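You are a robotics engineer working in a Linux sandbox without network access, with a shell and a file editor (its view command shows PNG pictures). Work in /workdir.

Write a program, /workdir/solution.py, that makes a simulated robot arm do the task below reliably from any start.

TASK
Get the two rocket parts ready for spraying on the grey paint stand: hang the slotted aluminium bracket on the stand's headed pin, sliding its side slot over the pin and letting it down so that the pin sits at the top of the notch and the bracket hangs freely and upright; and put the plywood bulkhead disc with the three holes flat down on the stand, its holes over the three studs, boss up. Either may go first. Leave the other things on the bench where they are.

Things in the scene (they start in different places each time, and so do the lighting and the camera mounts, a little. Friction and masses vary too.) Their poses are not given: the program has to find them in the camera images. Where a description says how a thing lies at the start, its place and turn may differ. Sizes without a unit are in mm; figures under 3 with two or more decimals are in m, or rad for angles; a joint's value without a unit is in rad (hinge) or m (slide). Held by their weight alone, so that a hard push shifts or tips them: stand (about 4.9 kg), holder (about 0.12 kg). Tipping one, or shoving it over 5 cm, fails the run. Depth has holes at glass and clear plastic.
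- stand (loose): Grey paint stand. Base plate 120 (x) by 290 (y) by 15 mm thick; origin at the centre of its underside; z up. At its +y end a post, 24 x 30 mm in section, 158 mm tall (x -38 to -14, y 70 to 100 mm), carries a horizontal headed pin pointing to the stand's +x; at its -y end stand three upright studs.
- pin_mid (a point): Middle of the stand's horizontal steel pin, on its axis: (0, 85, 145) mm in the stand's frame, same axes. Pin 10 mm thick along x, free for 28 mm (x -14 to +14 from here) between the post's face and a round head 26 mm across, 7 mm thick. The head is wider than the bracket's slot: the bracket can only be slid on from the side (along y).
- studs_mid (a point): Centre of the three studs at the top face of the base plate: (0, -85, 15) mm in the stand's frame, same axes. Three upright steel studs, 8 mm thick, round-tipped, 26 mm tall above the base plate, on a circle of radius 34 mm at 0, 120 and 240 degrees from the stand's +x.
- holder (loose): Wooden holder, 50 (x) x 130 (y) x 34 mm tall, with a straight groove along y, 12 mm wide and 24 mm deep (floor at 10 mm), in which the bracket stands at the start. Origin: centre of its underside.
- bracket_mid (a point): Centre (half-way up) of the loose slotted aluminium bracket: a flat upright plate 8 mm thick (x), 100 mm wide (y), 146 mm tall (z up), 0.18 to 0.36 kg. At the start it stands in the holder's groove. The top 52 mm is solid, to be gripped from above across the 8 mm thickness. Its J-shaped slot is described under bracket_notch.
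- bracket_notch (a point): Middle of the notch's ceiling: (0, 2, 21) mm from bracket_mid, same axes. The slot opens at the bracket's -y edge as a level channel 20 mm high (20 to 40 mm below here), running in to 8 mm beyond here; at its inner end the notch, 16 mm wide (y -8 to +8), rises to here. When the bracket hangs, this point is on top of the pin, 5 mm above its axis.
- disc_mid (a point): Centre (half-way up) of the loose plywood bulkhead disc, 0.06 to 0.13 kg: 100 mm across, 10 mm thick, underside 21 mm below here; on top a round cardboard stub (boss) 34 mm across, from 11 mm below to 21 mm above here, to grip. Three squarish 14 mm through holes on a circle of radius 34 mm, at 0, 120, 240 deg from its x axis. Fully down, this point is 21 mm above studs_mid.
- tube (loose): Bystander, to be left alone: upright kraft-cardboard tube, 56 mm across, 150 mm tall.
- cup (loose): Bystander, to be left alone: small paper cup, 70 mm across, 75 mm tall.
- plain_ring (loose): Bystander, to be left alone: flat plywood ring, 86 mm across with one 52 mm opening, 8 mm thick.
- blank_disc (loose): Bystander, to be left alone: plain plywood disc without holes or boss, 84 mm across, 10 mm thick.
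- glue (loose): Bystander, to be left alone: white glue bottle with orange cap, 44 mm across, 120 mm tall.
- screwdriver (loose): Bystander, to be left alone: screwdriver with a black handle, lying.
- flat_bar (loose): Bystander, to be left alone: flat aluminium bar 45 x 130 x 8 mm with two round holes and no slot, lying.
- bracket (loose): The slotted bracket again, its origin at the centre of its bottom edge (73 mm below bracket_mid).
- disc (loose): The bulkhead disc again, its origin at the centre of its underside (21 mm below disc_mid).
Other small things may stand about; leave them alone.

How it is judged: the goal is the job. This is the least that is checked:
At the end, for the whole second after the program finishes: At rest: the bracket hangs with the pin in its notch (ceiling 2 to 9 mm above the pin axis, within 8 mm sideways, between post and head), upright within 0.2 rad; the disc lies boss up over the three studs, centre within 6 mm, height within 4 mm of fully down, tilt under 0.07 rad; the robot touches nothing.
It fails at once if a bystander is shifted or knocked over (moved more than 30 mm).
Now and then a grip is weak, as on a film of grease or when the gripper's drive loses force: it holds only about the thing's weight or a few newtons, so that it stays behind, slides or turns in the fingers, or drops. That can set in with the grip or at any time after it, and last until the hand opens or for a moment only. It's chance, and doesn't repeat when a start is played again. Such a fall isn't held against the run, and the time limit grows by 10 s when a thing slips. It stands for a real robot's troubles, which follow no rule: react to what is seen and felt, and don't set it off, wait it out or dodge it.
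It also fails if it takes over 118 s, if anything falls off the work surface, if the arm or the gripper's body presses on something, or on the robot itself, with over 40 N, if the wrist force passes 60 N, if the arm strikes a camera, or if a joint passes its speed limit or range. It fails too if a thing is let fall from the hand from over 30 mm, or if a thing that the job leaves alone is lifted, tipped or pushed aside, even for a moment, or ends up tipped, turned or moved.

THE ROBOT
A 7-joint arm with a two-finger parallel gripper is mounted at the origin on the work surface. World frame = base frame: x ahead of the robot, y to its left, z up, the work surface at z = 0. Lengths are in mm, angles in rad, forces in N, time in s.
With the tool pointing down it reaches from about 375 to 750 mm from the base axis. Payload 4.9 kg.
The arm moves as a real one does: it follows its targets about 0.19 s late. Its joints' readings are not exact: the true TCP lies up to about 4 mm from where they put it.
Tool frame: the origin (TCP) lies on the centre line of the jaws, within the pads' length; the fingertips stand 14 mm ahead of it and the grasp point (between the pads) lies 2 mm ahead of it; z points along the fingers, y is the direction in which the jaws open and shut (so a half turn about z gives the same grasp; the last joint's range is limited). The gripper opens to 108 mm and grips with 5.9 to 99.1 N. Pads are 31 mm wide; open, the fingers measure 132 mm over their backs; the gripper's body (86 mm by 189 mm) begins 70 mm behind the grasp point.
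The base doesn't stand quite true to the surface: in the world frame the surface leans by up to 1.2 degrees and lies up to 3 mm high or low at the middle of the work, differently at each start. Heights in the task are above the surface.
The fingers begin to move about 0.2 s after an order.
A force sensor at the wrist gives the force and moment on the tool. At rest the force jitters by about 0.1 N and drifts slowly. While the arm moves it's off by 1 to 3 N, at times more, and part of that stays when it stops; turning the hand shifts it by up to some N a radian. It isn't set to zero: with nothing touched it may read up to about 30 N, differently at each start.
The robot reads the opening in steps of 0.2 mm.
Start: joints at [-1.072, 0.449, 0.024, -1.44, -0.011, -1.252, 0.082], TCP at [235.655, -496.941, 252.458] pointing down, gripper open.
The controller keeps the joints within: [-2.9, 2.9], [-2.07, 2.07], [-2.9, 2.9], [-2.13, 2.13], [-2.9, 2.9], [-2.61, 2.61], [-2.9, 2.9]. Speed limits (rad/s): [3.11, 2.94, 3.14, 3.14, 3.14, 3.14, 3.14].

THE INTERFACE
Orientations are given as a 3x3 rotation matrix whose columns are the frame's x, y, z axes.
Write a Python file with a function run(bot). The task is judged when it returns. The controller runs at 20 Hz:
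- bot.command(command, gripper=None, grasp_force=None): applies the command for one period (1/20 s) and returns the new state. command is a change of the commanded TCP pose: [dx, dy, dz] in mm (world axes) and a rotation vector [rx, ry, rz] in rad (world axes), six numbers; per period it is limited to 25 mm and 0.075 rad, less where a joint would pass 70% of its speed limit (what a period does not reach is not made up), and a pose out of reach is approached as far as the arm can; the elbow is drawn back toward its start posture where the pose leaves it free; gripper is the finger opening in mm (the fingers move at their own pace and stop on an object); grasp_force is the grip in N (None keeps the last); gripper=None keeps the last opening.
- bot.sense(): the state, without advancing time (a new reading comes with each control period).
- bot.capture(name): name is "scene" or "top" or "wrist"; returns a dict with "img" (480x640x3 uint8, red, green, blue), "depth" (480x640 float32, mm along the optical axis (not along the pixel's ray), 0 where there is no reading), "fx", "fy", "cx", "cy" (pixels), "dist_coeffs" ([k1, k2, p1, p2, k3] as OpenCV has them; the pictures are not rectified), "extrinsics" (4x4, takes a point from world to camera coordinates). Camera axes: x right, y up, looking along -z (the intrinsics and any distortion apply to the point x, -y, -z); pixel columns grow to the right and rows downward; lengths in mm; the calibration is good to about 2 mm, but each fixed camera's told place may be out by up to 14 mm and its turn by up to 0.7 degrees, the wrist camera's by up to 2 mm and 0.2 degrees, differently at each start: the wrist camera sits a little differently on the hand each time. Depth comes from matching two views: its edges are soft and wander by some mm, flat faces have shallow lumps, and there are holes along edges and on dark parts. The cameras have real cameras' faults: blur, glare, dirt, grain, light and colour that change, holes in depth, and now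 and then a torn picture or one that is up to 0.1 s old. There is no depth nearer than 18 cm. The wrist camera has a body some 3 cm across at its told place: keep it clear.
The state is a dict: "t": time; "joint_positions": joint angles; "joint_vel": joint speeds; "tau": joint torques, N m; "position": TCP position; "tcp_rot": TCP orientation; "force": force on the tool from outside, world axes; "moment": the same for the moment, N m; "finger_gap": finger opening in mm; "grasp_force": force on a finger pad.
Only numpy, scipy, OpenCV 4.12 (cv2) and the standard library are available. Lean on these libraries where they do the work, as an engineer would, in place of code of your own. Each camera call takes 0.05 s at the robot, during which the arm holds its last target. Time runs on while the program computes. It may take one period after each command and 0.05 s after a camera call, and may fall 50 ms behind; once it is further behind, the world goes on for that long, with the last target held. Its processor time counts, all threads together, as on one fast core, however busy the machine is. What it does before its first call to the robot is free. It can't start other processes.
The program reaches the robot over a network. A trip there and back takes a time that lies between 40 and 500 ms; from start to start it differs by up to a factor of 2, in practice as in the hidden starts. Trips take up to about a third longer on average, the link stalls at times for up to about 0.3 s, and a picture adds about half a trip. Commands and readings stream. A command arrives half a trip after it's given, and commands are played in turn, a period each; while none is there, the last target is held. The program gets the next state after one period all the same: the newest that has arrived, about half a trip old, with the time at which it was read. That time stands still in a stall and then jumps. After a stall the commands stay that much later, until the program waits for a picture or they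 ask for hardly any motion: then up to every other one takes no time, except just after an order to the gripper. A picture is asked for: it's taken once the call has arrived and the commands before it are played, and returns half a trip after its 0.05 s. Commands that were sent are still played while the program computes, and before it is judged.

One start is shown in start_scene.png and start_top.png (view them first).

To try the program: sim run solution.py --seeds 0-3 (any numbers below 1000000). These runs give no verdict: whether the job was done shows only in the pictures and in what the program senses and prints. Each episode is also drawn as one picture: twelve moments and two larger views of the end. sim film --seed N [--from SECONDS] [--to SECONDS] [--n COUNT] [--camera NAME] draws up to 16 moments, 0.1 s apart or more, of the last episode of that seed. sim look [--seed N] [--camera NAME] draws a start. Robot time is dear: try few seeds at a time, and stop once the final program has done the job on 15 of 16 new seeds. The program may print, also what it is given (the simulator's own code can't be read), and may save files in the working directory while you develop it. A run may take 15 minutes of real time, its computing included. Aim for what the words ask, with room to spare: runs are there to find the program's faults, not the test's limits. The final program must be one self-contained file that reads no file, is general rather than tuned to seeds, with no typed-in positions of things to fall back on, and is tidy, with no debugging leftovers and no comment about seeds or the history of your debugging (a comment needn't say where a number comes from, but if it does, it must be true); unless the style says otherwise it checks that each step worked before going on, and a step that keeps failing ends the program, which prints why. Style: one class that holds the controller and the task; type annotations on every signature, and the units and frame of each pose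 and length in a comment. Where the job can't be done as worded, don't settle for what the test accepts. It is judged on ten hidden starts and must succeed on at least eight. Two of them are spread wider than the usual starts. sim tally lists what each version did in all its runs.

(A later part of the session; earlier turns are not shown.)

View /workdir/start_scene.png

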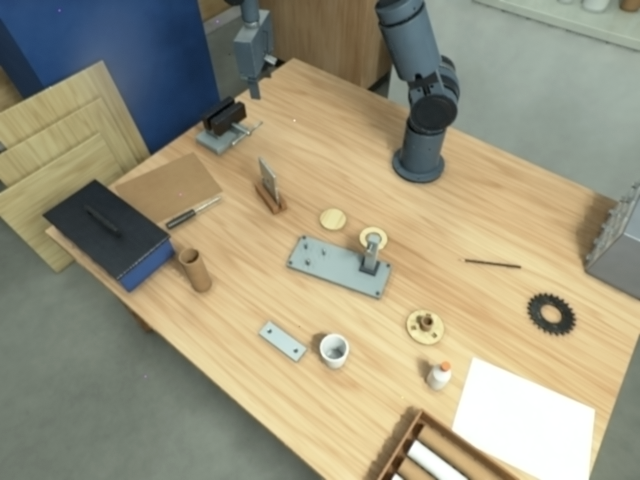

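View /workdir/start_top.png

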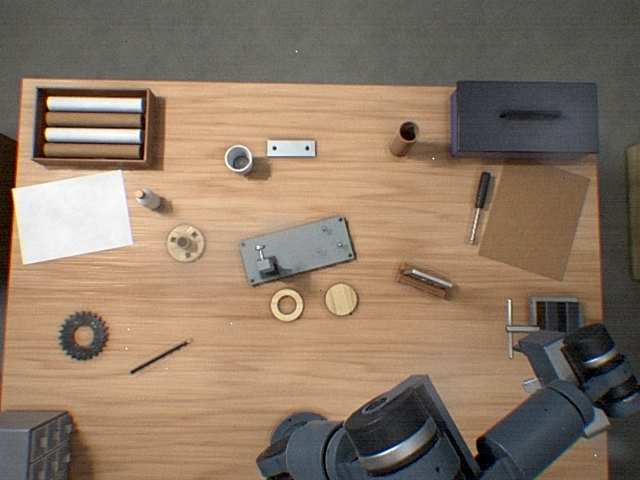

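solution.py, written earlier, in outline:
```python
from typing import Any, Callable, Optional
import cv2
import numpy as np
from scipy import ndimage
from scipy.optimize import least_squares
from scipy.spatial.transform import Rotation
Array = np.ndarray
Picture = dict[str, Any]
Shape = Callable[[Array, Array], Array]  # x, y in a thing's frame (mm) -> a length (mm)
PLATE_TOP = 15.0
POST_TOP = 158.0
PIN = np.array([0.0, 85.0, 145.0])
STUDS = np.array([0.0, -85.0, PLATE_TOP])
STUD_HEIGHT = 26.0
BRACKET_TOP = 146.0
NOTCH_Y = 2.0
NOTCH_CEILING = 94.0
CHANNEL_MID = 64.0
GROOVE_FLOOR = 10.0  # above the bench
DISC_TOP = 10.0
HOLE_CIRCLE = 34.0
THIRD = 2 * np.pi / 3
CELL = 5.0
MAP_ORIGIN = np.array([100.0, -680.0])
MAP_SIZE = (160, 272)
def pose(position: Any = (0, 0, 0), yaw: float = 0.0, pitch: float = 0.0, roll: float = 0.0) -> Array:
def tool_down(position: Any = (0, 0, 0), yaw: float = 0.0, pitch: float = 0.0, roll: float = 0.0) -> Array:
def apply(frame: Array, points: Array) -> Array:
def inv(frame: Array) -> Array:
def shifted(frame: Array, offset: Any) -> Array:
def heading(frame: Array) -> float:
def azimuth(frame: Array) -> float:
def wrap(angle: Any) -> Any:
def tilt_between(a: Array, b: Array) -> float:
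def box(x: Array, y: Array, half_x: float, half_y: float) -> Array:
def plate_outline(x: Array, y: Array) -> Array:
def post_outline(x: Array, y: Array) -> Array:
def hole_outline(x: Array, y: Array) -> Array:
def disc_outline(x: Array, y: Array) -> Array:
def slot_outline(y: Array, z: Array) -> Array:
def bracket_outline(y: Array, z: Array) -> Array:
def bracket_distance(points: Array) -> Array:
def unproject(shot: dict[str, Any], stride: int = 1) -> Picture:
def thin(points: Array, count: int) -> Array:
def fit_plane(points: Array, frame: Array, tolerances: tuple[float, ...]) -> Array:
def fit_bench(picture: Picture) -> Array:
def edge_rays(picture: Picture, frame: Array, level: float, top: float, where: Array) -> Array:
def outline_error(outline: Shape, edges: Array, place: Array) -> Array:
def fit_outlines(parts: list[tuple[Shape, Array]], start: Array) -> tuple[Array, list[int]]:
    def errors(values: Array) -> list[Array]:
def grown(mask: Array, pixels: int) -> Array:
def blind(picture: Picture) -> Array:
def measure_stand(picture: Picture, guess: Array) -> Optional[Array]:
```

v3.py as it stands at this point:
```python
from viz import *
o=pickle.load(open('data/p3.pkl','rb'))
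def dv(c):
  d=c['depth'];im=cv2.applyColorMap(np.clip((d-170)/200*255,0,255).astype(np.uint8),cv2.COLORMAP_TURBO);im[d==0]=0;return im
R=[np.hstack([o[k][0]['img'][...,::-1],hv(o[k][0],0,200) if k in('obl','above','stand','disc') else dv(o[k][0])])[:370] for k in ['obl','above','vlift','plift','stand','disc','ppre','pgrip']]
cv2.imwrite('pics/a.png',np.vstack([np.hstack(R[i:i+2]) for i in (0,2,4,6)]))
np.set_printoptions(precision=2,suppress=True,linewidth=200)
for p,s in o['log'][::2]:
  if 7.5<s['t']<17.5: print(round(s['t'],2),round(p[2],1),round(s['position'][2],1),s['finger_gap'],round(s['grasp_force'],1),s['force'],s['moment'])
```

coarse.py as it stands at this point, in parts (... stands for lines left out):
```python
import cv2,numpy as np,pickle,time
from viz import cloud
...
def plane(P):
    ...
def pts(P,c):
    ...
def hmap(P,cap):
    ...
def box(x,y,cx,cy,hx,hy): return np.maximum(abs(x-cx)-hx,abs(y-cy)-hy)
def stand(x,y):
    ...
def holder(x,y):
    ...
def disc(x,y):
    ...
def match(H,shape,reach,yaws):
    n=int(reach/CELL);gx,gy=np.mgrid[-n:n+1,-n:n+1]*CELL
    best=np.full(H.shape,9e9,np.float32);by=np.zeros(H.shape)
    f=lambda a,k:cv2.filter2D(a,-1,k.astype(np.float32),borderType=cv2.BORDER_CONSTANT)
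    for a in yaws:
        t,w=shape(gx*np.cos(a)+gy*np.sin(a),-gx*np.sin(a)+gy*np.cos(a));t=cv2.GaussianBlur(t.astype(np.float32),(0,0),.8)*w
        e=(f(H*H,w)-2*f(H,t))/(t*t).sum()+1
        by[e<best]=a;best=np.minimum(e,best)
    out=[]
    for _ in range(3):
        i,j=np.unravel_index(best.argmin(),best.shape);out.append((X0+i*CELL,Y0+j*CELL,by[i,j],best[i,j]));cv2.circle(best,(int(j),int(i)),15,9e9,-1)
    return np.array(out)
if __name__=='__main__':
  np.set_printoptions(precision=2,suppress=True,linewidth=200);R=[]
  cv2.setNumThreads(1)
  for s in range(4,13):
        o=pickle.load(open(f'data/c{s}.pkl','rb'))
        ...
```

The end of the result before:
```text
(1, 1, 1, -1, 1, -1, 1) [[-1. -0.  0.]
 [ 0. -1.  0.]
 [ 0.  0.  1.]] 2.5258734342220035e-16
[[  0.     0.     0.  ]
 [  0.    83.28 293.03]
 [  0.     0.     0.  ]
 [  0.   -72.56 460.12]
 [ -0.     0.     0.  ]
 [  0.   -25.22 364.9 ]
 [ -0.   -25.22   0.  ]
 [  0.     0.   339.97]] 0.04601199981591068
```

```bash
cd /workdir; cat >> solution.py <<'E'


def measure_pin(picture: Picture, stand: Array) -> Array:
    """The stand pose (world), shifted to agree best with the pin and the post's top in the picture."""
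    x, y, z = apply(inv(stand).astype(np.float32), picture["points"]).transpose(2, 0, 1)
    usable = ~grown(z > POST_TOP + 8, 4) & ~blind(picture)
    post = (post_outline(x, y) < 4) & (np.abs(z - POST_TOP) < 4)
    pin = (np.abs(x) < 8) & (np.abs(y - PIN[1]) < 9) & (np.abs(z - PIN[2] - 3) < 5)
    top = z[post & usable & picture["valid"] & (post_outline(x, y) < -3)]
    if len(top) < 60:
        return stand
    post_edges = edge_rays(picture, stand, POST_TOP - 10, POST_TOP, grown(post, 4) & usable)
    pin_edges = edge_rays(picture, stand, PIN[2] - 15, PIN[2], grown(pin, 4) & usable)[1:]

    def errors(values: Array) -> Array:
        place = np.r_[values[:2], 0]
        return np.r_[outline_error(post_outline, post_edges, place) - values[2],
                     outline_error(lambda u, v: np.abs(v - PIN[1]) - 5, pin_edges, place) - values[3], np.tile(values / 2, 20)]

    shift = least_squares(errors, np.zeros(4), loss="cauchy", max_nfev=15).x
    return stand @ pose((*shift[:2], np.median(top) - POST_TOP))


def fit_bracket(points: Array, start: Array, spread: Array, scales: tuple[float, ...]) -> Array:
    """Bracket pose that lays its surface on the points (mm), both in the frame of the pose start.
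    spread is how far it is likely to be from start: along its axes (mm) and about them (rad)."""
    centre = pose((0, 0, 100))
    local = apply(inv(start @ centre), thin(points, 900))

    def change(values: Array) -> Array:
        step = values * spread
        return pose(step[:3], step[5], step[4], step[3])

    values = np.zeros(6)
    for scale in scales:
        values = least_squares(lambda v: np.r_[bracket_distance(apply(centre @ inv(change(v)), local)), v], values,
                               loss="cauchy", f_scale=scale, diff_step=None, max_nfev=12).x
    return start @ centre @ change(values) @ inv(centre)


def slot_evidence(picture: Picture, bracket: Array) -> float:
    """How far (mm, on average, each ray capped) the depth lies behind the near face of a bracket
    at this world pose where its slot would be."""
    local = inv(bracket)
    eye, rays = apply(local, picture["eye"]), picture["rays"][::2, ::2] @ local[:3, :3].T.astype(np.float32)
    with np.errstate(divide="ignore", invalid="ignore"):
        depth = (4 * np.sign(eye[0]) - eye[0]) / rays[..., 0]
        y, z = eye[1] + rays[..., 1] * depth, eye[2] + rays[..., 2] * depth
        inside = (slot_outline(y, z) < -2) & (y > -46) & (depth > 0)
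    return float(np.clip(picture["depth"][::2, ::2] - depth, -5, 15)[inside].mean()) if inside.any() else 0.0


def measure_upright_bracket(picture: Picture, guess: Array) -> Optional[Array]:
    """Pose (world) of a bracket that stands or hangs near a guess (world), its slot as in the guess."""
    points = picture["points"][::2, ::2][picture["valid"][::2, ::2]]
    local = apply(inv(guess), points)
    upper = local[(np.hypot(local[:, 0], local[:, 1]) < 115) & (np.abs(local[:, 2] - BRACKET_TOP + 5) < 25)]
    cells = ((upper[:, :2] + 120) / 3).astype(int)
    counts = np.zeros((80, 80), np.uint8)
    counts[cells[:, 0], cells[:, 1]] = 1
    labels = cv2.connectedComponents(grown(counts, 1).astype(np.uint8))[1][cells[:, 0], cells[:, 1]]
    for label in np.unique(labels):
        strip = upper[labels == label]
        if len(strip) < 100:
            continue
        axes = np.linalg.svd(strip[:, :2] - strip[:, :2].mean(axis=0), full_matrices=False)[2]
        low, high = np.percentile(strip[:, :2] @ axes.T, [2, 98], axis=0)
        if not (80 < high[0] - low[0] < 115 and high[1] - low[1] < 25):
            continue
        along = axes[0] * np.sign(axes[0, 1])
        height = np.percentile(strip[:, 2], 85) - BRACKET_TOP
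        bracket = guess @ pose((*((low + high) / 2 @ axes), height), np.arctan2(-along[0], along[1]))
        for margin, scales in ((14.0, (4.0, 1.5)), (4.0, (0.8,))):
            local = apply(inv(bracket), points)
            near = (box(local[:, 0], local[:, 1], 4, 50) < margin) & (local[:, 2] > 35) & (local[:, 2] < BRACKET_TOP + margin)
            near &= slot_outline(-np.abs(local[:, 1]), local[:, 2]) > 4
            bracket = fit_bracket(points[near], bracket, np.array([8, 3, 8, 0.05, 0.1, 0.1]), scales)
        if np.sum(np.abs(bracket_distance(apply(inv(bracket), points[near]))) < 2) > 250:
            return bracket
    return None


def measure_held_bracket(picture: Picture, tool: Array, expected: Array) -> Optional[Array]:
    """Pose (tool frame) of the bracket between the pads, from its edge that faces the camera.
    tool is the TCP pose (world), expected the bracket's last known pose (tool frame)."""
    points = apply(inv(tool), picture["points"][picture["valid"] & (picture["depth"] < 380)])
    fingers = (np.abs(points[:, 0]) < 22) & (points[:, 2] < 20)
    points = points[(np.abs(points[:, 1]) < 9) & (points[:, 2] < 190) & ~fingers]
    side = np.sign(expected[0, 1])
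    local = apply(inv(expected), points)
    front = local[(np.abs(local[:, 0]) < 3) & (local[:, 2] > -45) & (side * local[:, 1] > 5)]
    if len(front) < 150:
        return None
    pivot = apply(inv(expected), np.zeros(3))
    best = (0, expected)
    for turn in np.arange(-0.4, 0.401, 0.02):
        about_pads = pose(pivot) @ pose(roll=turn) @ pose(-pivot)
        outward = side * apply(inv(about_pads), front)[:, 1]
        counts = np.convolve(np.histogram(outward, np.arange(34.5, 66))[0], np.ones(3), "same")
        if counts.max() > best[0]:
            best = (counts.max(), expected @ about_pads @ pose((0, side * (counts.argmax() - 15), 0)))
    held = best[1]
    for _ in range(2):
        local = apply(inv(held), points)
        edge = local[(np.abs(local[:, 0]) < 3) & (np.abs(side * local[:, 1] - 50) < 2)]
        if len(edge) < 100:
            return None
        held = held @ pose((0, 0, np.percentile(edge[:, 2], 1) - 2))
        local = apply(inv(held), points)
        near = (bracket_distance(local) < 5) & (local[:, 2] > 6)
        held = fit_bracket(points[near], held, np.array([2, 3, 0.3, 0.03, 0.003, 0.003]), (1.0,))
    return held
E
cat > t2.py <<'E'
from solution import *
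import pickle,time
np.set_printoptions(precision=3,suppress=True,linewidth=200)
o=pickle.load(open('data/p3.pkl','rb'))
def d(T): return None if T is None else (T[:3,3],Rotation.from_matrix(T[:3,:3]).as_euler('ZYX'))
def tool(s):
    T=np.eye(4);T[:3,:3]=s['tcp_rot'];T[:3,3]=s['position'];return T
for k in ['obl','above','vlift']:
    P=unproject(o[k][0]);t=time.process_time();B=measure_upright_bracket(P,fit_bench(P)@pose((535,-245,10),-.3));print(k,time.process_time()-t,d(B))
    if B is not None:print(apply(B,np.array([0,0,146])),slot_evidence(P,B),slot_evidence(P,B@pose(yaw=np.pi)))
    if k=='obl':B0=B
E=inv(tool(o['pgrip'][1]))@B0;E[1,3]=0;print('exp',d(E))
ims=[]
for k in ['plift','stand','disc','stand2']:
    P=unproject(o[k][0]);t=time.process_time();H=measure_held_bracket(P,tool(o[k][1]),E);print(k,round(time.process_time()-t,2),d(inv(E)@H),apply(H,np.array([0,2,64])))
    L=apply(inv(tool(o[k][1])@H),P['points'][P['valid']]);L=L[abs(L[:,0])<3]
    yy,zz=np.meshgrid(np.arange(-80,60,.25),np.arange(160,-40,-.25));im=np.dstack([(bracket_outline(yy,zz)<0)*60]*3).astype(np.uint8)
    for q in L: cv2.circle(im,(int((q[1]+80)*4),int((160-q[2])*4)),0,(0,255,255))
    ims.append(im)
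cv2.imwrite('pics/a.png',np.hstack(ims))
for k in ['stand','stand2']:
    P=unproject(o[k][0]);S=measure_stand(P,pose((605,5,0),-.29));print(apply(S,PIN),apply(measure_pin(P,S),PIN))
E
OMP_NUM_THREADS=1 OPENBLAS_NUM_THREADS=1 python3 t2.py
```

View /workdir/pics/a.png

```text
obl 0.07807285799999997 (array([ 543.882, -236.457,   10.614]), array([-0.347,  0.015, -0.008]))
[ 546.333 -236.046  156.592] 11.993114808869233 6.36690547418712
above 0.09407592000000009 (array([ 553.396, -240.534,   10.315]), array([-0.344, -0.073, -0.008]))
[ 543.792 -235.817  155.922] 7.530435276160532 6.60776623076615
vlift 0.014418547000000004 None
exp (array([ 44.215,   0.   , 121.322]), array([-1.567, -0.014,  2.784]))
plift 0.08 (array([  0.715,   0.968, -59.299]), array([ 0.002, -0.011,  0.01 ])) [ 40.366  -0.049 117.729]
stand 0.06 (array([ 0.37 , -0.594,  0.27 ]), array([ 0.004, -0.018,  0.008])) [20.865 -0.154 61.428]
disc 0.06 (array([-0.024,  0.201,  0.351]), array([-0.001, -0.019,  0.008])) [20.119  0.311 61.614]
stand2 0.05 (array([1.513, 0.668, 0.317]), array([ 0.006, -0.023,  0.007])) [19.656 -0.956 61.85 ]
[631.695  83.475 143.176] [632.082  85.049 142.988]
[632.331  85.268 142.609] [632.446  85.149 142.772]
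```

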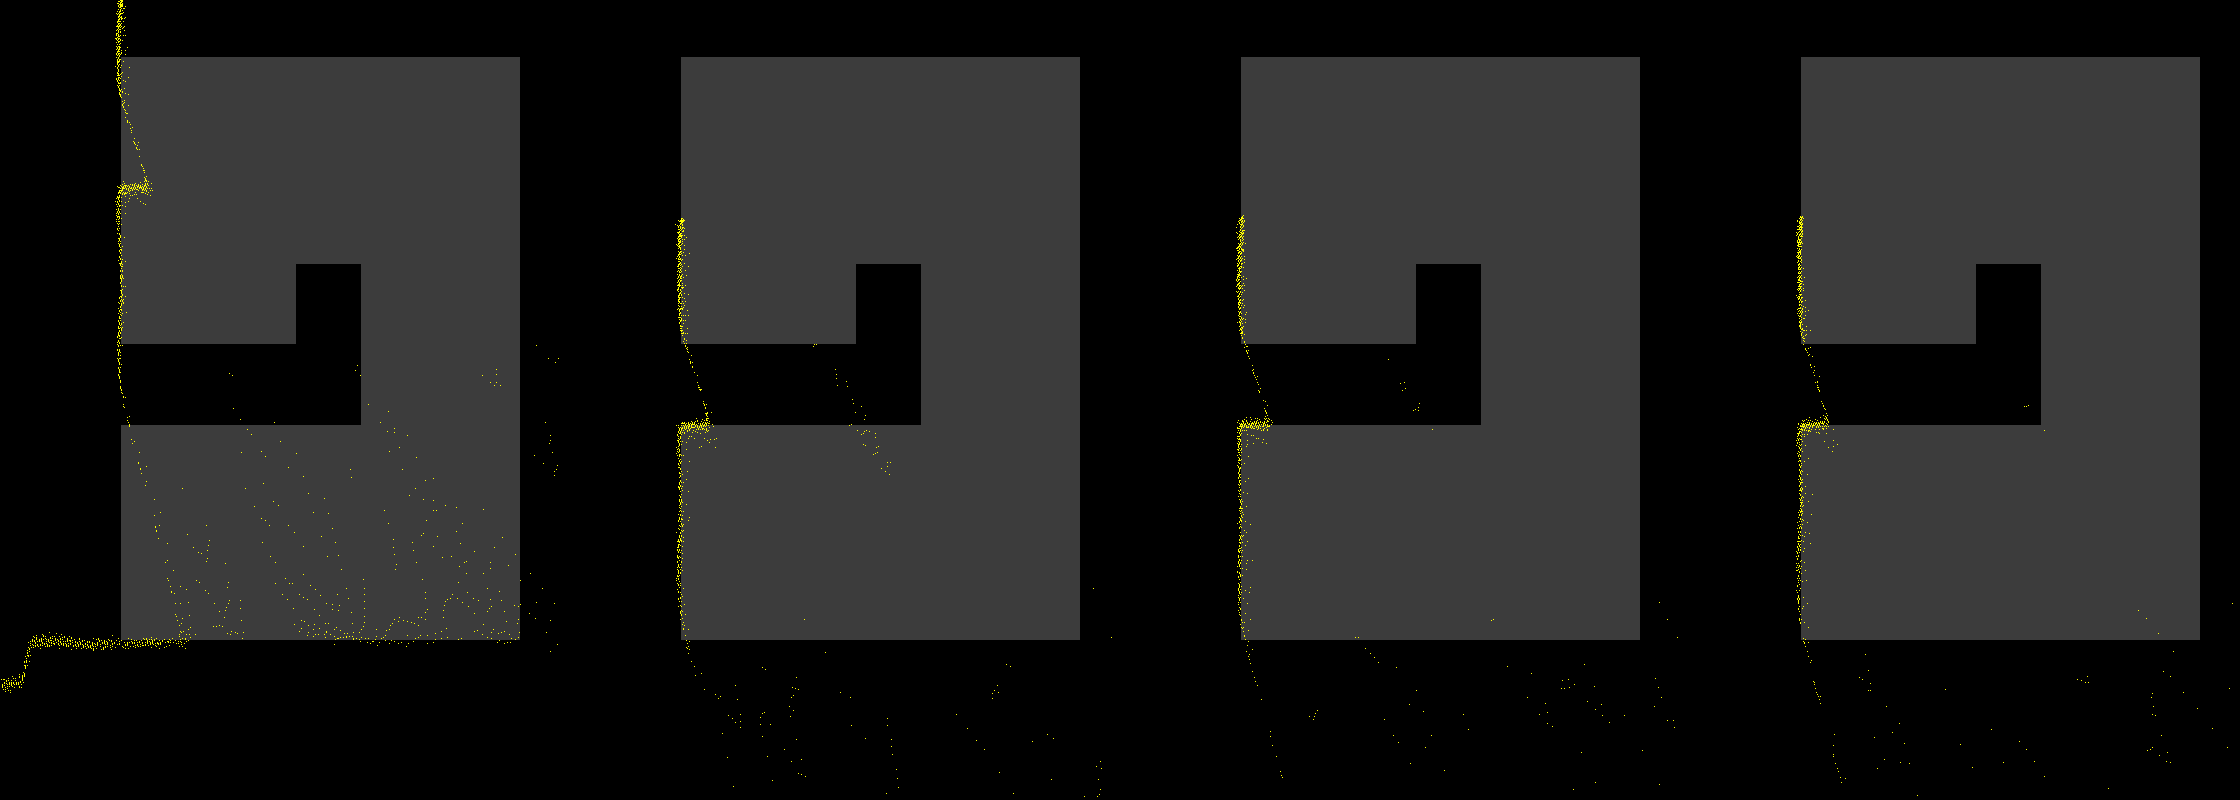

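```bash
cd /workdir; python3 - <<'E'
s=open('solution.py').read()
s=s.replace("inside = (slot_outline(y, z) < -2) & (y > -46) & (depth > 0)","inside = (slot_outline(y, z) < -2) & (y > -46) & (y < -14) & (depth > 0)")
s=s.replace(" diff_step=None,","")
s=s.replace("""        for margin, scales in ((14.0""","""        facing = np.sign(apply(inv(bracket), picture["eye"])[0])
        bracket = bracket @ pose((facing * ((high[1] - low[1]) / 2 - 4.5), 0, 0))
        for margin, scales in ((14.0""")
a=s.index("    held = best[1]\n")
s=s[:a]+'''    held = best[1]
    for _ in range(2):
        local = apply(inv(held), points)
        edge = local[(np.abs(local[:, 0]) < 3) & (np.abs(side * local[:, 1] - 50) < 1.8)]
        seen = np.histogram(-edge[:, 2], np.arange(-BRACKET_TOP, 60, 2))[0] >= 4  # from the top down
        if seen.sum() < 20:
            return None
        bottom = BRACKET_TOP - 2 * (np.argmax(np.cumsum(seen - 0.4)) + 1)
        held = held @ pose((0, 0, bottom - 2))
        local = apply(inv(held), points)
        near = (bracket_distance(local) < 5) & (local[:, 2] > 6)
        held = fit_bracket(points[near], held, np.array([0.1, 3, 0.3, 0.03, 1e-5, 1e-5]), (1.0,))
    return held


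# ---------------------------------------------------------------- searching height maps

def height_map(points: Array, origin: Array, cell: float, size: tuple[int, int]) -> Array:
    """Mean height (mm) of the points (mm) in each cell of a grid, small gaps filled."""
    cells = np.round((points[:, :2] - origin) / cell).astype(int)
    inside = np.all((cells >= 0) & (cells < size), axis=1)
    index = np.ravel_multi_index(cells[inside].T, size)
    total, count = (np.bincount(index, weights, size[0] * size[1]).reshape(size).astype(np.float32)
                    for weights in (points[inside, 2], None))
    total, count = (cv2.GaussianBlur(a, (0, 0), 0.6) + 0.05 * cv2.GaussianBlur(a, (0, 0), 2) for a in (total, count))
    return total / (count + 1e-3)


def bench_map(points: Array, cap: float) -> Array:
    """Height map of the bench from points (mm: world x, y, height), heights limited to cap (mm)."""
    return height_map(np.minimum(points, [np.inf, np.inf, cap]), MAP_ORIGIN, CELL, MAP_SIZE)


def correlate(heights: Array, kernel: Array) -> Array:
    return cv2.filter2D(heights, -1, kernel.astype(np.float32), borderType=cv2.BORDER_CONSTANT)


def stand_relief(x: Array, y: Array) -> Array:
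    """Height (mm) of the stand as the fixed cameras see it, NaN where it does not matter."""
    return np.select([post_outline(x, y) < 2, plate_outline(x, y) < 0, plate_outline(x, y) < 14], [45, PLATE_TOP, 0], np.nan)


def holder_relief(x: Array, y: Array) -> Array:
    """As stand_relief(), for the holder with the bracket in it."""
    return np.select([box(x, y, 7, 50) < 0, box(x, y, 25, 65) < 0, box(x, y, 25, 65) < 14], [75, 32, 0], np.nan)


def disc_relief(x: Array, y: Array) -> Array:
    """As stand_relief(), for the disc."""
    radius = np.hypot(x, y)
    return np.select([radius < 17, radius < 50, radius < 62], [25, DISC_TOP, 0], np.nan)


def best_matches(heights: Array, relief: Shape, reach: float, yaws: Array, allowed: Array) -> list[Array]:
    """The three places (world x, y in mm, yaw) among the allowed cells of a bench map at which a
    relief, reach (mm) in radius, fits best."""
    half = int(reach / CELL)
    x, y = np.mgrid[-half:half + 1, -half:half + 1] * CELL
    costs = []
    for yaw in yaws:
        template = relief(x * np.cos(yaw) + y * np.sin(yaw), y * np.cos(yaw) - x * np.sin(yaw))
        matters = np.isfinite(template)
        template = cv2.GaussianBlur(np.nan_to_num(template), (0, 0), 0.8) * matters
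        costs.append((correlate(heights ** 2, matters) - 2 * correlate(heights, template)) / np.sum(template ** 2))
    cost, which = np.where(allowed, np.min(costs, axis=0), 1e6), np.argmin(costs, axis=0)
    places = []
    for _ in range(3):
        i, j = np.unravel_index(cost.argmin(), cost.shape)
        places.append(np.r_[MAP_ORIGIN + CELL * np.array([i, j]), yaws[which[i, j]]])
        cv2.circle(cost, (int(j), int(i)), 15, 1e6, -1)
    return places


def find_boss(picture: Picture) -> Optional[Array]:
    """Rough pose (world) of a disc in the picture, by its boss standing above a flat face."""
    bench = fit_bench(picture)
    points = apply(inv(bench), picture["points"][::2, ::2][~blind(picture)[::2, ::2]])
    points = points[(points[:, 2] > -10) & (points[:, 2] < 110)]
    if len(points) < 1000:
        return None
    cell, origin = 2.5, np.median(points[:, :2], axis=0) - 350
    heights = height_map(points, origin, cell, (280, 280))
    radius = np.hypot(*np.mgrid[-20:21, -20:21]) * cell
    wall, face = (radius > 11) & (radius < 16), (radius > 24) & (radius < 46)
    (wall_mean, wall_square), (face_mean, face_square) = ((correlate(heights, ring / ring.sum()),
                                                           correlate(heights ** 2, ring / ring.sum())) for ring in (wall, face))
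    cost = (wall_mean - face_mean - 26) ** 2 + wall_square - wall_mean ** 2 + face_square - face_mean ** 2
    cost[face_mean < DISC_TOP / 2] = np.inf
    index = np.unravel_index(cost.argmin(), cost.shape)
    if cost[index] > 300:
        return None
    return bench @ pose((*(origin + cell * np.array(index)), face_mean[index] - DISC_TOP))


# ---------------------------------------------------------------- the job

class PaintStandJob:
    """The arm's controller and the two steps of the task."""

    PERIOD = 0.05
    EYE = np.array([74.0, 20.0, -176.0])  # wrist camera, for aiming it (mm, tool frame)
    SIGHT = np.array([-0.04, 0.0, 1.0])  # middle of its view past the fingers (tool frame)
    SHOULDER = np.array([0.0, 0.0, 293.0])  # mm, world
    WRIST = np.array([0.0, 0.0, -340.0])  # mm, tool frame
    WRIST_RANGE = (430.0, 800.0)  # from the shoulder, with the elbow well within its limits (mm)
    MAX_TWIST = 2.6  # of the hand against the arm, within the last joint's range (rad)
    CLEAR_HEIGHT = 250.0  # TCP height that clears everything, also with the disc in hand (mm, bench)
    BRACKET_HEIGHT = 310.0  # the same with the bracket in hand (mm, bench)
    BRACKET_GRIP = 50.0
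    DISC_GRIP = 35.0
    YIELDING_GRIP = 15.0  # lets a part that meets something slide before the wrist is overloaded
    CONTACT = 6.0  # change of wrist force that means a touch (N)
    ATTEMPTS = 5

    def __init__(self, bot: Any) -> None:
        self.bot = bot
        self.state = bot.sense()
        self.target = self.tool()  # commanded TCP pose (world)
        self.home = self.tool()  # start pose, out of the fixed cameras' way (world)
        self.bench = np.eye(4)  # bench pose (world)
        self.stand = np.eye(4)  # stand pose (world)
        self.sightings: dict[str, list[Array]] = {}  # likely places by name (world x, y in mm, yaw)
        self.obstacles = np.zeros((0, 3))  # points on and in what stands on the bench (mm, world)
        self.grip_force = 0.0  # ordered
        self.grip_width = 0.0  # of the part being held (mm)

    # -------- controller

    def tool(self) -> Array:
        """Measured TCP pose (world)."""
        tool = pose(self.state["position"])
        tool[:3, :3] = self.state["tcp_rot"]
        return tool

    def log(self, text: str) -> None:
        print(f"{self.state['t']:6.1f} s  {text}")

    def step(self, target: Array, **gripper: float) -> None:
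        """Command a TCP pose (world) for one period."""
        turn = Rotation.from_matrix(target[:3, :3] @ self.target[:3, :3].T).as_rotvec()
        self.state = self.bot.command(np.r_[target[:3, 3] - self.target[:3, 3], turn], **gripper)
        self.target = target

    def wait(self, done: Callable[[], bool], seconds: float) -> bool:
        """Hold still until done() or for so many seconds; whether it came true."""
        for _ in range(round(seconds / self.PERIOD)):
            if done():
                return True
            self.step(self.target)
        return done()

    def lag(self) -> float:
        """Distance (mm) of the measured TCP from the commanded one."""
        return float(np.linalg.norm(self.state["position"] - self.target[:3, 3]))

    def settle(self, tolerance: float = 1.0) -> None:
        """Wait until the arm is within tolerance (mm) of its target, making up for any shortfall."""
        if not self.wait(lambda: self.lag() < tolerance, 2.0) and self.lag() > 2.5:
            goal, self.target = self.target, self.tool()
            self.glide(goal)
            if not self.wait(lambda: self.lag() < 2.5, 2.0):
                raise RuntimeError(f"the arm can't reach {goal[:3, 3].round()}")

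    def glide(self, goal: Array, acceleration: float = 1300.0, stop: Callable[[], bool] = lambda: False) -> bool:
        """Move smoothly to a TCP pose (world), round the base rather than past it and without
        winding up the wrist. acceleration is in mm/s^2. False if stop() cut it short."""
        ends = (self.target, goal)
        polar = np.array([[np.hypot(*end[:2, 3]), azimuth(end), end[2, 3], azimuth(end) + self.twist(end)] for end in ends])
        tilts = [Rotation.from_euler("z", -yaw) * Rotation.from_matrix(end[:3, :3]) for yaw, end in zip(polar[:, 3], ends)]
        change, lean = polar[1] - polar[0], (tilts[1] * tilts[0].inv()).as_rotvec()
        distance = np.linalg.norm(change[:3] * [1, polar[:, 0].max(), 1])
        angle = np.hypot(change[3], np.linalg.norm(lean))
        seconds = max(1.875 * distance / 450, np.sqrt(5.8 * distance / acceleration), 1.875 * angle / 1.35, np.sqrt(angle), 0.2)
        count = int(np.ceil(seconds / self.PERIOD))
        for phase in np.arange(1, count + 1) / count:
            share = phase ** 3 * (10 - 15 * phase + 6 * phase ** 2)
            radius, bearing, height, yaw = polar[0] + share * change
            target = pose((radius * np.cos(bearing), radius * np.sin(bearing), height), yaw)
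            target[:3, :3] = target[:3, :3] @ (Rotation.from_rotvec(share * lean) * tilts[0]).as_matrix()
            self.step(target)
            if stop():
                return False
        return True

    def feel(self, goal: Array, speed: float) -> Optional[Array]:
        """From rest, move straight to the position of a TCP pose (world) at speed (mm/s). Returns
        None on arriving untouched, or else the TCP pose (world) at which a touch was felt."""
        start, at_rest = self.target, np.array(self.state["force"])
        way = goal[:3, 3] - start[:3, 3]

        def touched() -> bool:
            return bool(np.linalg.norm(self.state["force"] - at_rest) > self.CONTACT)

        count = int(np.ceil(np.linalg.norm(way) / speed / self.PERIOD))
        for share in np.arange(1, count + 1) / count:
            self.step(shifted(start, share * way))
            if touched():
                break
        self.wait(lambda: touched() or self.lag() < 0.8, 1.5)
        return self.tool() if touched() else None

    def height(self, tool: Array) -> float:
        """Height (mm) of a world pose above the bench."""
        return float(apply(inv(self.bench), tool[:3, 3])[2])

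    def raised(self, tool: Array, height: float) -> Array:
        """The world pose, lifted as needed to be at least height (mm) above the bench."""
        return shifted(tool, (0, 0, max(0.0, height - self.height(tool))))

    def travel(self, goal: Array, height: float, carrying: bool = False) -> bool:
        """Go up to height (mm, bench), across, and down to a TCP pose (world). False, and stopping
        there, if what is being carried is lost."""
        for waypoint in (self.raised(self.target, height), self.raised(goal, height), goal):
            if np.abs(waypoint - self.target).max() > 1e-6:
                if not self.glide(waypoint, 900.0 if carrying else 1300.0, lambda: carrying and not self.holding()):
                    return False
        return True

    @staticmethod
    def twist(tool: Array) -> float:
        """Turn (rad) of the hand against the arm at a TCP pose (world)."""
        return float(wrap(np.arctan2(tool[1, 0] - tool[0, 1] * -1, tool[0, 0] - tool[1, 1]) - azimuth(tool)))

    def reachable(self, tool: Array) -> bool:
        """Whether the arm can comfortably take a TCP pose (world)."""
        stretch = np.linalg.norm(apply(tool, self.WRIST) - self.SHOULDER)
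        return bool(self.WRIST_RANGE[0] < stretch < self.WRIST_RANGE[1] and abs(self.twist(tool)) < self.MAX_TWIST)

    def clearance(self, tool: Array) -> float:
        """Least distance (mm) from the hand's body and camera, at a TCP pose (world), to an obstacle."""
        points = apply(inv(tool), self.obstacles)
        points = points[np.abs(points).max(axis=1) < 400]
        blocks = (((0, 0, -134), (43, 95, 66)), (self.EYE, (22, 22, 22)), ((0, 0, -300), (70, 70, 100)))  # centre, half size
        return min(np.linalg.norm(np.maximum(np.abs(points - centre) - half, 0), axis=1).min(initial=100.0)
                   for centre, half in blocks)

    def roomiest(self, tools: list[Array]) -> Array:
        """Of some TCP poses (world), the one with room around it that needs least turning."""
        def merit(tool: Array) -> float:
            turning = abs(self.twist(tool) - self.twist(self.target))
            return min(self.clearance(tool), 40.0) - 4 * turning - 100 * (not self.reachable(tool))

        return max(tools, key=merit)

    def open(self, opening: float) -> None:
        """Open the fingers to at least opening (mm) and wait for them."""
        self.step(self.target, gripper=opening)
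        self.wait(lambda: self.state["finger_gap"] > opening - 3, 2.5)

    def squeeze(self, force: float) -> None:
        self.grip_force = force
        self.step(self.target, gripper=0.0, grasp_force=force)

    def holding(self) -> bool:
        return bool(abs(self.state["finger_gap"] - self.grip_width) < 4)

    def firm(self) -> bool:
        return self.holding() and self.state["grasp_force"] > 0.75 * self.grip_force

    def grip(self, width: float, force: float) -> bool:
        """Shut the fingers on a part width (mm) across; whether they hold it with the force ordered."""
        self.grip_width = width
        self.squeeze(force)
        self.wait(lambda: self.state["finger_gap"] < width - 4 or (self.holding() and self.state["grasp_force"] > 1), 2.5)
        return self.wait(self.firm, 0.4)

    def aim(self, spot: Array, turn: Array, distance: float) -> Array:
        """TCP pose (world), turned as the world pose turn, at which the wrist camera sees a spot
        (mm, world) from a distance (mm)."""
        tool = turn.copy()
        tool[:3, 3] = spot - turn[:3, :3] @ (self.EYE + distance * self.SIGHT)
        return tool

    def look(self) -> Picture:
        """A wrist picture taken at rest."""
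        self.wait(lambda: False, 0.3)
        for _ in range(3):
            shot = self.bot.capture("wrist")
            self.state = self.bot.sense()
            if self.lag() < 2.5:
                break
            self.settle()
        return unproject(shot)

    # -------- finding things

    def survey(self) -> None:
        """Find the things roughly, and map the obstacles, with the two fixed cameras."""
        clouds = []
        for name in ("scene", "top"):
            picture = unproject(self.bot.capture(name))
            self.bench = fit_bench(picture)
            points = picture["points"][picture["valid"]]
            points[:, 2] = apply(inv(self.bench), points)[:, 2]
            clouds.append(points[(points[:, 2] > -30) & (points[:, 2] < 230)])
        scene, top = (bench_map(cloud, 30)[30:140, 40:-40] for cloud in clouds)
        agreement = cv2.matchTemplate(top, scene[10:-10, 10:-10], cv2.TM_CCOEFF_NORMED)
        clouds[0][:, :2] += CELL * (np.array(np.unravel_index(agreement.argmax(), agreement.shape)) - 10)
        points = np.vstack(clouds)

        x, y = MAP_ORIGIN[:, None, None] + CELL * np.indices(MAP_SIZE)
        within_reach = (np.hypot(x, y) > 330) & (np.hypot(x, y) < 830)
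        low, high = bench_map(points, 45), bench_map(points, 80)
        tall = grown(bench_map(points[points[:, 2] > 90], 230) > 90, 2)
        self.sightings = {
            "stand": best_matches(low, stand_relief, 180, np.arange(-np.pi, np.pi, 0.15), within_reach),
            "bracket": best_matches(high, holder_relief, 92, np.arange(-np.pi / 2, np.pi / 2, 0.15), within_reach & tall),
            "disc": best_matches(low, disc_relief, 64, np.zeros(1), within_reach)}

        columns = []
        for level in range(50, 211, 20):
            above = points[points[:, 2] > level, :2]
            counts = np.histogram2d(*above.T, MAP_SIZE, np.c_[MAP_ORIGIN, MAP_ORIGIN + CELL * np.array(MAP_SIZE)] - CELL / 2)[0]
            solid = (counts > 0) & (cv2.boxFilter(counts, -1, (3, 3), normalize=False) >= 8)
            columns.append(np.c_[x[solid], y[solid], np.full(solid.sum(), level + 15.0)])
        self.obstacles = apply(self.bench, np.vstack(columns))

    def on_bench(self, place: Array, height: float = 0.0) -> Array:
        """World pose of a place (x, y in mm, yaw), height (mm) above the bench."""
        return self.bench @ pose((*place[:2], height), place[2])

    def correct_map(self, rough: Array, measured: Array) -> None:
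        """Shift the obstacles and sightings by a thing's measured pose less its rough one (world)."""
        offset = np.r_[(measured - rough)[:2, 3], 0]
        self.obstacles = self.obstacles + offset
        self.sightings = {name: [place + offset for place in places] for name, places in self.sightings.items()}

    # -------- the bracket

    def bracket_grasp(self, bracket: Array) -> Array:
        """TCP pose (world) for gripping an upright bracket (world pose) over its centre of mass.
        The hand leans so that the camera sees one edge: the slotted one if the wrist turns that far."""
        grasps = [bracket @ tool_down((0, NOTCH_Y, BRACKET_TOP - 18), yaw, pitch=0.35) for yaw in (-np.pi / 2, np.pi / 2)]
        return next((grasp for grasp in grasps if abs(self.twist(grasp)) < self.MAX_TWIST), grasps[1])

    def inspect_bracket(self, guess: Array) -> Optional[Array]:
        """Look at the face of an upright bracket near a guess (world); its pose (world) if it's there."""
        yaw = heading(self.bracket_grasp(guess))
        inward = np.sign(np.sin(azimuth(guess) - yaw))
        views = [self.raised(self.aim(apply(guess, np.array([0, 0, 90.0])), tool_down((0, 0, 0), yaw, 0.15, inward * roll), 350),
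                             self.CLEAR_HEIGHT) for roll in (0.5, 0.4, -0.4, 0.3)]
        self.travel(next((view for view in views if self.reachable(view)), views[-1]), self.CLEAR_HEIGHT)
        for _ in range(2):
            picture = self.look()
            bracket = measure_upright_bracket(picture, guess)
            if bracket is not None:
                return max((bracket, bracket @ pose(yaw=np.pi)), key=lambda option: slot_evidence(picture, option))
        return None

    def find_bracket(self) -> Array:
        """Pose (world) of the bracket in its holder."""
        for place in self.sightings["bracket"]:
            guess = self.on_bench(place, GROOVE_FLOOR)
            bracket = self.inspect_bracket(guess)
            if bracket is not None:
                self.correct_map(guess, bracket)
                local = apply(inv(bracket), self.obstacles)
                self.obstacles = self.obstacles[box(local[:, 0], local[:, 1], 20, 62) > 0]
                return bracket
        raise RuntimeError("the bracket is not to be found")

    def grip_bracket(self, bracket: Array) -> Optional[Array]:
        """Grip an upright bracket (world pose). Returns its pose in the tool frame."""
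        grasp = self.bracket_grasp(bracket)
        self.step(self.target, gripper=36.0)
        self.travel(grasp @ pose(grasp[:3, :3].T @ bracket[:3, 2] * 55), 0.0)
        self.glide(grasp, 500.0)
        self.settle(1.5)
        for _ in range(3):
            if self.grip(8.0, self.BRACKET_GRIP):
                return inv(grasp) @ bracket
            self.log("no firm grip on the bracket")
            self.open(30.0)
        self.glide(shifted(self.target, bracket[:3, 2] * 55))
        return None

    def lift_bracket(self, bracket: Array) -> Optional[Array]:
        """Take the bracket from where it stands (world pose). Returns its pose in the tool frame,
        or None if it stayed behind or had to be put back."""
        expected = self.grip_bracket(bracket)
        if expected is None:
            return None
        grasp = self.target
        self.glide(shifted(grasp, bracket[:3, 2] * 55), 500.0)
        picture = self.look()
        if not self.holding():
            self.log("the bracket stayed behind")
            return None
        held = measure_held_bracket(picture, self.tool(), expected)
        held = expected if held is None else held
        slid = float(-apply(inv(expected), held[:3, 3])[2])
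        if self.firm() and slid < 5:
            return held
        self.log(f"the grip on the bracket is weak, it slid {slid:.0f} mm: putting it back")
        self.squeeze(self.YIELDING_GRIP)
        self.feel(shifted(grasp, bracket[:3, 2] * max(slid + 1, 1)), 40.0)
        self.open(36.0)
        self.glide(shifted(grasp, bracket[:3, 2] * 55))
        return None

    def hanger(self, turn: float, y: float, z: float) -> Array:
        """Pose (world) of the bracket, turned against the stand by turn (rad), with the pin's axis
        at y, z (mm, bracket frame)."""
        return self.stand @ pose(PIN, turn) @ pose((0, -y, -z))

    def hanging_turn(self) -> float:
        """Which way round (rad) to hang the bracket: it comes from beyond the stand's end if there
        is room there, and otherwise from over the stand's own plate."""
        local = apply(inv(self.stand), self.obstacles)
        return np.pi if np.any(box(local[:, 0], local[:, 1] - 180, 25, 45) < 0) else 0.0

    def hang_bracket(self, held: Array) -> bool:
        """Carry the bracket (held: its pose in the tool frame) to the pin, slide it on and let it
        down. False if it is lost on the way."""
        turn = self.hanging_turn()
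        for _ in range(3):
            view = self.aim(apply(self.stand, np.array([-100, PIN[1], PLATE_TOP])), self.hanger(turn, 0, 0) @ inv(held), 470)
            if not self.travel(self.raised(view, self.BRACKET_HEIGHT), self.BRACKET_HEIGHT, carrying=True):
                return False
            picture = self.look()
            if not self.holding():
                return False
            stand, measured = measure_stand(picture, self.stand), measure_held_bracket(picture, self.tool(), held)
            if stand is None or measured is None:
                self.log("the stand or the bracket in the hand can't be made out")
                continue
            self.stand, held = measure_pin(picture, stand), measured
            beside, inside, seated = (self.hanger(turn, y, z) @ inv(held) for y, z in
                                      ((-67, CHANNEL_MID), (NOTCH_Y, CHANNEL_MID), (NOTCH_Y, NOTCH_CEILING - 5)))
            if not self.travel(beside, self.BRACKET_HEIGHT - 5, carrying=True):
                return False
            self.settle()
            if self.feel(inside, 40.0) is None and self.let_down(seated):
                return True
            if not self.holding():
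                return False
            self.log("the bracket met the pin too soon: backing out")
            self.squeeze(self.BRACKET_GRIP)
            self.glide(shifted(self.target, self.stand[:3, 2] * (self.height(inside) - self.height(self.target))))
            self.glide(beside, 300.0)
        raise RuntimeError("the bracket does not go onto the pin")

    def let_down(self, seated: Array) -> bool:
        """Lower the bracket's notch over the pin, to a TCP pose (world), and let go of it. False,
        still holding it, if it catches before the pin is in the notch."""
        self.squeeze(self.YIELDING_GRIP)
        touch = self.feel(seated, 20.0)
        if touch is not None and self.height(touch) - self.height(seated) > 10:
            return False
        self.open(30.0)
        self.glide(shifted(self.target, self.stand[:3, 2] * 60))
        return True

    def do_bracket(self) -> None:
        bracket: Optional[Array] = self.find_bracket()
        self.stand = self.on_bench(self.sightings["stand"][0])
        for _ in range(self.ATTEMPTS):
            if bracket is None:
                raise RuntimeError("the bracket has fallen")
            held = self.lift_bracket(bracket)
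            if held is None:
                bracket = self.inspect_bracket(bracket)
                continue
            turn = self.hanging_turn()
            if not self.hang_bracket(held):
                self.log("the bracket has dropped")
                bracket = None
                continue
            bracket = self.inspect_bracket(self.hanger(turn, NOTCH_Y, NOTCH_CEILING - 5))
            if bracket is not None:
                notch = apply(inv(self.stand) @ bracket, np.array([0, NOTCH_Y, NOTCH_CEILING])) - PIN
                self.log(f"the bracket hangs: notch at {notch.round(1)} from the pin, tilt {tilt_between(bracket, self.stand):.3f}")
                outline = np.array([(0, y, z) for y in range(-50, 51, 10) for z in range(6, 147, 20)], float)
                self.obstacles = np.vstack([self.obstacles, apply(bracket, outline)])
                return
        raise RuntimeError("the bracket can't be hung")

    # -------- the disc

    def disc_grasp(self, disc: Array) -> Array:
        """TCP pose (world) on the boss of a disc (world pose), turned to keep the hand clear."""
        return self.roomiest([disc @ tool_down((0, 0, 33), yaw) for yaw in np.arange(-np.pi, np.pi, 0.2)])

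    def inspect_disc(self, guess: Array, distance: float = 400.0) -> Optional[Array]:
        """Look for the disc around a guess (world) from a distance (mm); its pose (world) if it's there."""
        for _ in range(2):
            turn = tool_down(yaw=heading(self.disc_grasp(guess)))
            self.travel(self.aim(guess[:3, 3], turn, distance), self.CLEAR_HEIGHT)
            picture = self.look()
            guess = find_boss(picture)
            if guess is None:
                return None
            disc = measure_disc(picture, guess)
            if disc is not None:
                return disc
            distance = 400.0
        return None

    def find_disc(self) -> Array:
        """Pose (world) of the disc, from the survey's sightings."""
        for place in self.sightings["disc"]:
            disc = self.inspect_disc(self.on_bench(place))
            if disc is not None:
                return disc
        raise RuntimeError("the disc is not to be found boss up")

    def lift_disc(self, disc: Array) -> Optional[Array]:
        """Pick up the disc (world pose). Returns its pose in the tool frame, or None if it stayed."""
        grasp = self.disc_grasp(disc)
        self.step(self.target, gripper=62.0)
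        self.travel(shifted(grasp, disc[:3, 2] * 45), self.height(self.target))
        self.glide(grasp, 500.0)
        self.settle(1.5)
        for _ in range(3):
            if self.grip(34.0, self.DISC_GRIP):
                self.glide(shifted(grasp, disc[:3, 2] * 28), 500.0)
                self.settle(3.0)
                if self.firm():
                    return inv(grasp) @ disc
                if not self.holding():
                    self.log("the disc stayed behind")
                    break
                self.feel(shifted(grasp, disc[:3, 2] * 2), 40.0)
            self.log("no firm grip on the disc")
            self.open(62.0)
        self.open(62.0)
        return None

    def over_studs(self, third: int, height: float) -> Array:
        """Pose (world) of the disc height (mm) above its seat, in one of its three fitting turns."""
        return self.stand @ pose(STUDS + [0, 0, height], third * THIRD)

    def place_disc(self, held: Array) -> bool:
        """Carry the disc (held: its pose in the tool frame) to the studs, thread it on and let go.
        False if it is lost on the way."""
        for _ in range(3):
            seat = self.roomiest([self.over_studs(third, 0) @ inv(held) for third in range(3)])
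            view = self.aim(apply(self.stand, STUDS) - 30 * seat[:3, 0], seat, 390)
            if not self.travel(view, self.CLEAR_HEIGHT, carrying=True):
                return False
            picture = self.look()
            if not self.holding():
                return False
            stand, disc = measure_stand(picture, self.stand), measure_disc(picture, self.tool() @ held)
            if stand is None or disc is None:
                self.log("the stand or the disc in the hand can't be made out")
                continue
            self.stand, held = stand, inv(self.tool()) @ disc
            seat = self.roomiest([self.over_studs(third, 0) @ inv(held) for third in range(3)])
            above, entered, down = (shifted(seat, stand[:3, 2] * height) for height in (STUD_HEIGHT + 5, STUD_HEIGHT - 7, 1))
            if not self.travel(above, self.height(self.target), carrying=True):
                return False
            self.squeeze(self.YIELDING_GRIP)
            self.settle(0.7)
            if self.feel(entered, 15.0) is None:
                self.feel(down, 25.0)
                self.open(58.0)
                self.glide(shifted(seat, stand[:3, 2] * 60))
                return True
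            self.log("the disc met the studs' tips: trying again")
            self.glide(shifted(above, stand[:3, 2] * 10))
            self.squeeze(self.DISC_GRIP)
        raise RuntimeError("the disc does not go over the studs")

    def do_disc(self) -> None:
        disc: Optional[Array] = self.find_disc()
        for _ in range(self.ATTEMPTS):
            held = self.lift_disc(disc)
            if held is None:
                disc = self.inspect_disc(disc)
            elif self.place_disc(held):
                disc = self.inspect_disc(self.over_studs(0, 0))
            else:
                self.log("the disc has dropped")
                self.step(self.target, gripper=108.0)
                disc = self.inspect_disc(self.on_bench(np.r_[self.target[:2, 3], 0]), 520.0)
            if disc is None:
                self.travel(self.home, self.CLEAR_HEIGHT)
                self.survey()
                disc = self.find_disc()
            offset = apply(inv(self.stand), disc[:3, 3]) - STUDS
            if np.hypot(*offset[:2]) < 6 and abs(offset[2]) < 3 and tilt_between(disc, self.stand) < 0.06:
                self.log(f"the disc is seated, {offset.round(1)} from the middle of the studs")
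                return
        raise RuntimeError("the disc can't be seated")

    def run(self) -> None:
        """The bracket goes first, so that it has come to rest by the end."""
        try:
            self.survey()
            self.do_bracket()
            self.do_disc()
        except RuntimeError as reason:
            self.log(f"giving up: {reason}")


def run(bot: Any) -> None:
    cv2.setNumThreads(1)
    PaintStandJob(bot).run()
'''
s=s.replace("np.arctan2(tool[1, 0] - tool[0, 1] * -1, tool[0, 0] - tool[1, 1])","np.arctan2(tool[1, 0] + tool[0, 1], tool[0, 0] - tool[1, 1])")
open('solution.py','w').write(s)
E
cat > mkdev.py <<'E'
# builds dev.py = solution.py + recorder (+ optional extra hook file)
import sys
s=open('solution.py').read()
s+='''

import pickle, time, traceback
_run = run
class Rec:
    def __init__(s,b): s.b=b; s.caps=[]; s.log=[]
    def sense(s): return s.b.sense()
    def command(s,c,**k):
        r=s.b.command(c,**k); s.log.append((np.array(c),k,r)); return r
    def capture(s,n):
        r=s.b.capture(n); s.caps.append((n,r,s.b.sense())); return r
def _d(T):
    if T is None: return None
    return '%s %s'%(T[:3,3].round(1),Rotation.from_matrix(T[:3,:3]).as_euler('ZYX').round(3))
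def _wrap(name):
    f=globals()[name]
    def g(*a):
        r=f(*a); print('      #%d t=%.1f'%(len(REC.caps)-1,REC.caps[-1][2]['t']),name,round(r,1) if isinstance(r,float) else _d(r)); CALLS.append((len(REC.caps)-1,name,a[1:],r)); return r
    globals()[name]=g
CALLS=[]
for _n in ['measure_stand','measure_pin','measure_disc','measure_upright_bracket','measure_held_bracket','find_boss','slot_evidence','measure_lying_bracket']:
    if _n in globals(): _wrap(_n)
def run(bot):
    global REC
    np.set_printoptions(suppress=True)
    REC=Rec(bot)
    try: _run(REC)
    finally:
        f='data/r_%d.pkl'%int(REC.caps[0][1]['img'].sum()); print(f)
        pickle.dump(dict(caps=REC.caps,log=REC.log,calls=CALLS),open(f,'wb'))
'''
for e in sys.argv[1:]: s+=open(e).read()
open('dev.py','w').write(s)
E
OMP_NUM_THREADS=1 python3 t2.py; cat > t3.py <<'E'
from solution import *
import pickle,time
np.set_printoptions(precision=2,suppress=True,linewidth=200)
class B:
    def sense(s): return dict(position=np.array([235,-496,252.]),tcp_rot=np.diag([1.,-1,-1]))
    def capture(s,n): return o[n]
cv2.setNumThreads(1)
for s in range(4,13):
    o=pickle.load(open(f'data/c{s}.pkl','rb'));j=PaintStandJob(B());t=time.process_time();j.survey();j.stand=j.on_bench(j.sightings['stand'][0])
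    print(s,round(time.process_time()-t,2),[v[0] for v in j.sightings.values()],len(j.obstacles),j.hanging_turn(),j.bench[:3,2:].T, find_boss(unproject(o['wrist'])) is not None)
o=pickle.load(open('data/p3.pkl','rb'))
for k in['disc','stand','stand2','obl']:print(find_boss(unproject(o[k][0])))
E
OMP_NUM_THREADS=1 python3 t3.py
```

```text
obl 0.069749803 (array([ 543.855, -236.684,   10.657]), array([-0.347,  0.014, -0.012]))
[ 546.409 -235.734  156.632] 11.195364844385606 -0.5876442469738937
above 0.09004290199999998 (array([ 553.396, -240.534,   10.315]), array([-0.344, -0.073, -0.008]))
[ 543.792 -235.817  155.922] 11.666666666666666 6.8440600726694
vlift 0.017133739000000148 None
exp (array([ 44.409,   0.   , 121.204]), array([-1.567, -0.014,  2.78 ]))
plift 0.06 (array([-0.852,  0.587, -0.155]), array([-0.   , -0.   ,  0.014])) [20.25  -0.038 62.053]
stand 0.07 (array([-0.731, -0.318,  0.005]), array([-0.   , -0.   ,  0.012])) [20.944 -0.163 61.624]
disc 0.07 (array([-1.29 ,  0.398,  0.084]), array([-0.   , -0.   ,  0.011])) [20.185  0.396 61.819]
stand2 0.07 (array([ 0.124,  0.75 , -0.215]), array([-0.  , -0.  ,  0.01])) [19.858 -1.013 62.286]
[631.695  83.475 143.176] [632.082  85.049 142.988]
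[632.331  85.268 142.609] [632.446  85.149 142.772]
4 0.82 [array([605.  ,   5.  ,  -0.29]), array([ 535.  , -245.  ,   -0.37]), array([475., 285.,   0.])] 9021 0.0 [[ 0.02  0.    1.  ]
 [ 0.    0.   -1.05]] False
5 0.79 [array([665.  ,  80.  ,  -0.14]), array([585.  , 305.  ,  -0.22]), array([ 480., -360.,    0.])] 9447 0.0 [[ 0.   -0.02  1.  ]
 [ 0.    0.   -7.68]] False
6 1.04 [array([ 680.  , -120.  ,   -0.14]), array([655.  , 250.  ,  -0.52]), array([ 505., -385.,    0.])] 8328 0.0 [[ 0.01  0.01  1.  ]
 [ 0.    0.   11.58]] False
7 0.79 [array([685.  ,  10.  ,  -0.14]), array([ 520.  , -340.  ,   -0.07]), array([515., 380.,   0.])] 8775 3.141592653589793 [[-0.02 -0.02  1.  ]
 [ 0.    0.   -8.79]] False
8 0.96 [array([500.  , -15.  ,   0.16]), array([585.  , 255.  ,  -0.22]), array([ 375., -305.,    0.])] 8935 0.0 [[0.01 0.   1.  ]
 [0.   0.   1.53]] False
9 0.96 [array([645.  ,  15.  ,   0.16]), array([595.  , 410.  ,   0.53]), array([ 410., -265.,    0.])] 8869 0.0 [[ 0.01  0.01  1.  ]
 [ 0.    0.   12.86]] False
10 0.95 [array([530.  ,  55.  ,  -0.14]), array([ 575.  , -205.  ,    0.68]), array([495., 365.,   0.])] 9368 0.0 [[ 0.02 -0.02  1.  ]
 [ 0.    0.   -2.24]] False
11 1.02 [array([510.  , -40.  ,  -0.29]), array([340.  , 440.  ,   0.08]), array([ 450., -435.,    0.])] 9306 0.0 [[-0.    0.01  1.  ]
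 [ 0.    0.   -3.1 ]] True
12 0.96 [array([695.  ,  -5.  ,  -0.14]), array([ 530.  , -215.  ,   -0.22]), array([605., 220.,   0.])] 9227 3.141592653589793 [[ -0.02   0.     1.  ]
 [  0.     0.   -13.6 ]] False
[[  1.    -0.     0.02 478.62]
 [  0.     1.     0.   281.13]
 [ -0.02  -0.     1.     0.23]
 [  0.     0.     0.     1.  ]]
[[  1.    -0.     0.01 474.02]
 [ -0.     1.     0.   288.09]
 [ -0.01  -0.     1.     0.34]
 [  0.     0.     0.     1.  ]]
[[  1.    -0.     0.02 673.69]
 [ -0.     1.     0.     4.12]
 [ -0.02  -0.     1.    -2.56]
 [  0.     0.     0.     1.  ]]
[[  1.    -0.     0.02 550.09]
 [  0.     1.     0.   -72.54]
 [ -0.02  -0.     1.     1.96]
 [  0.     0.     0.     1.  ]]
```

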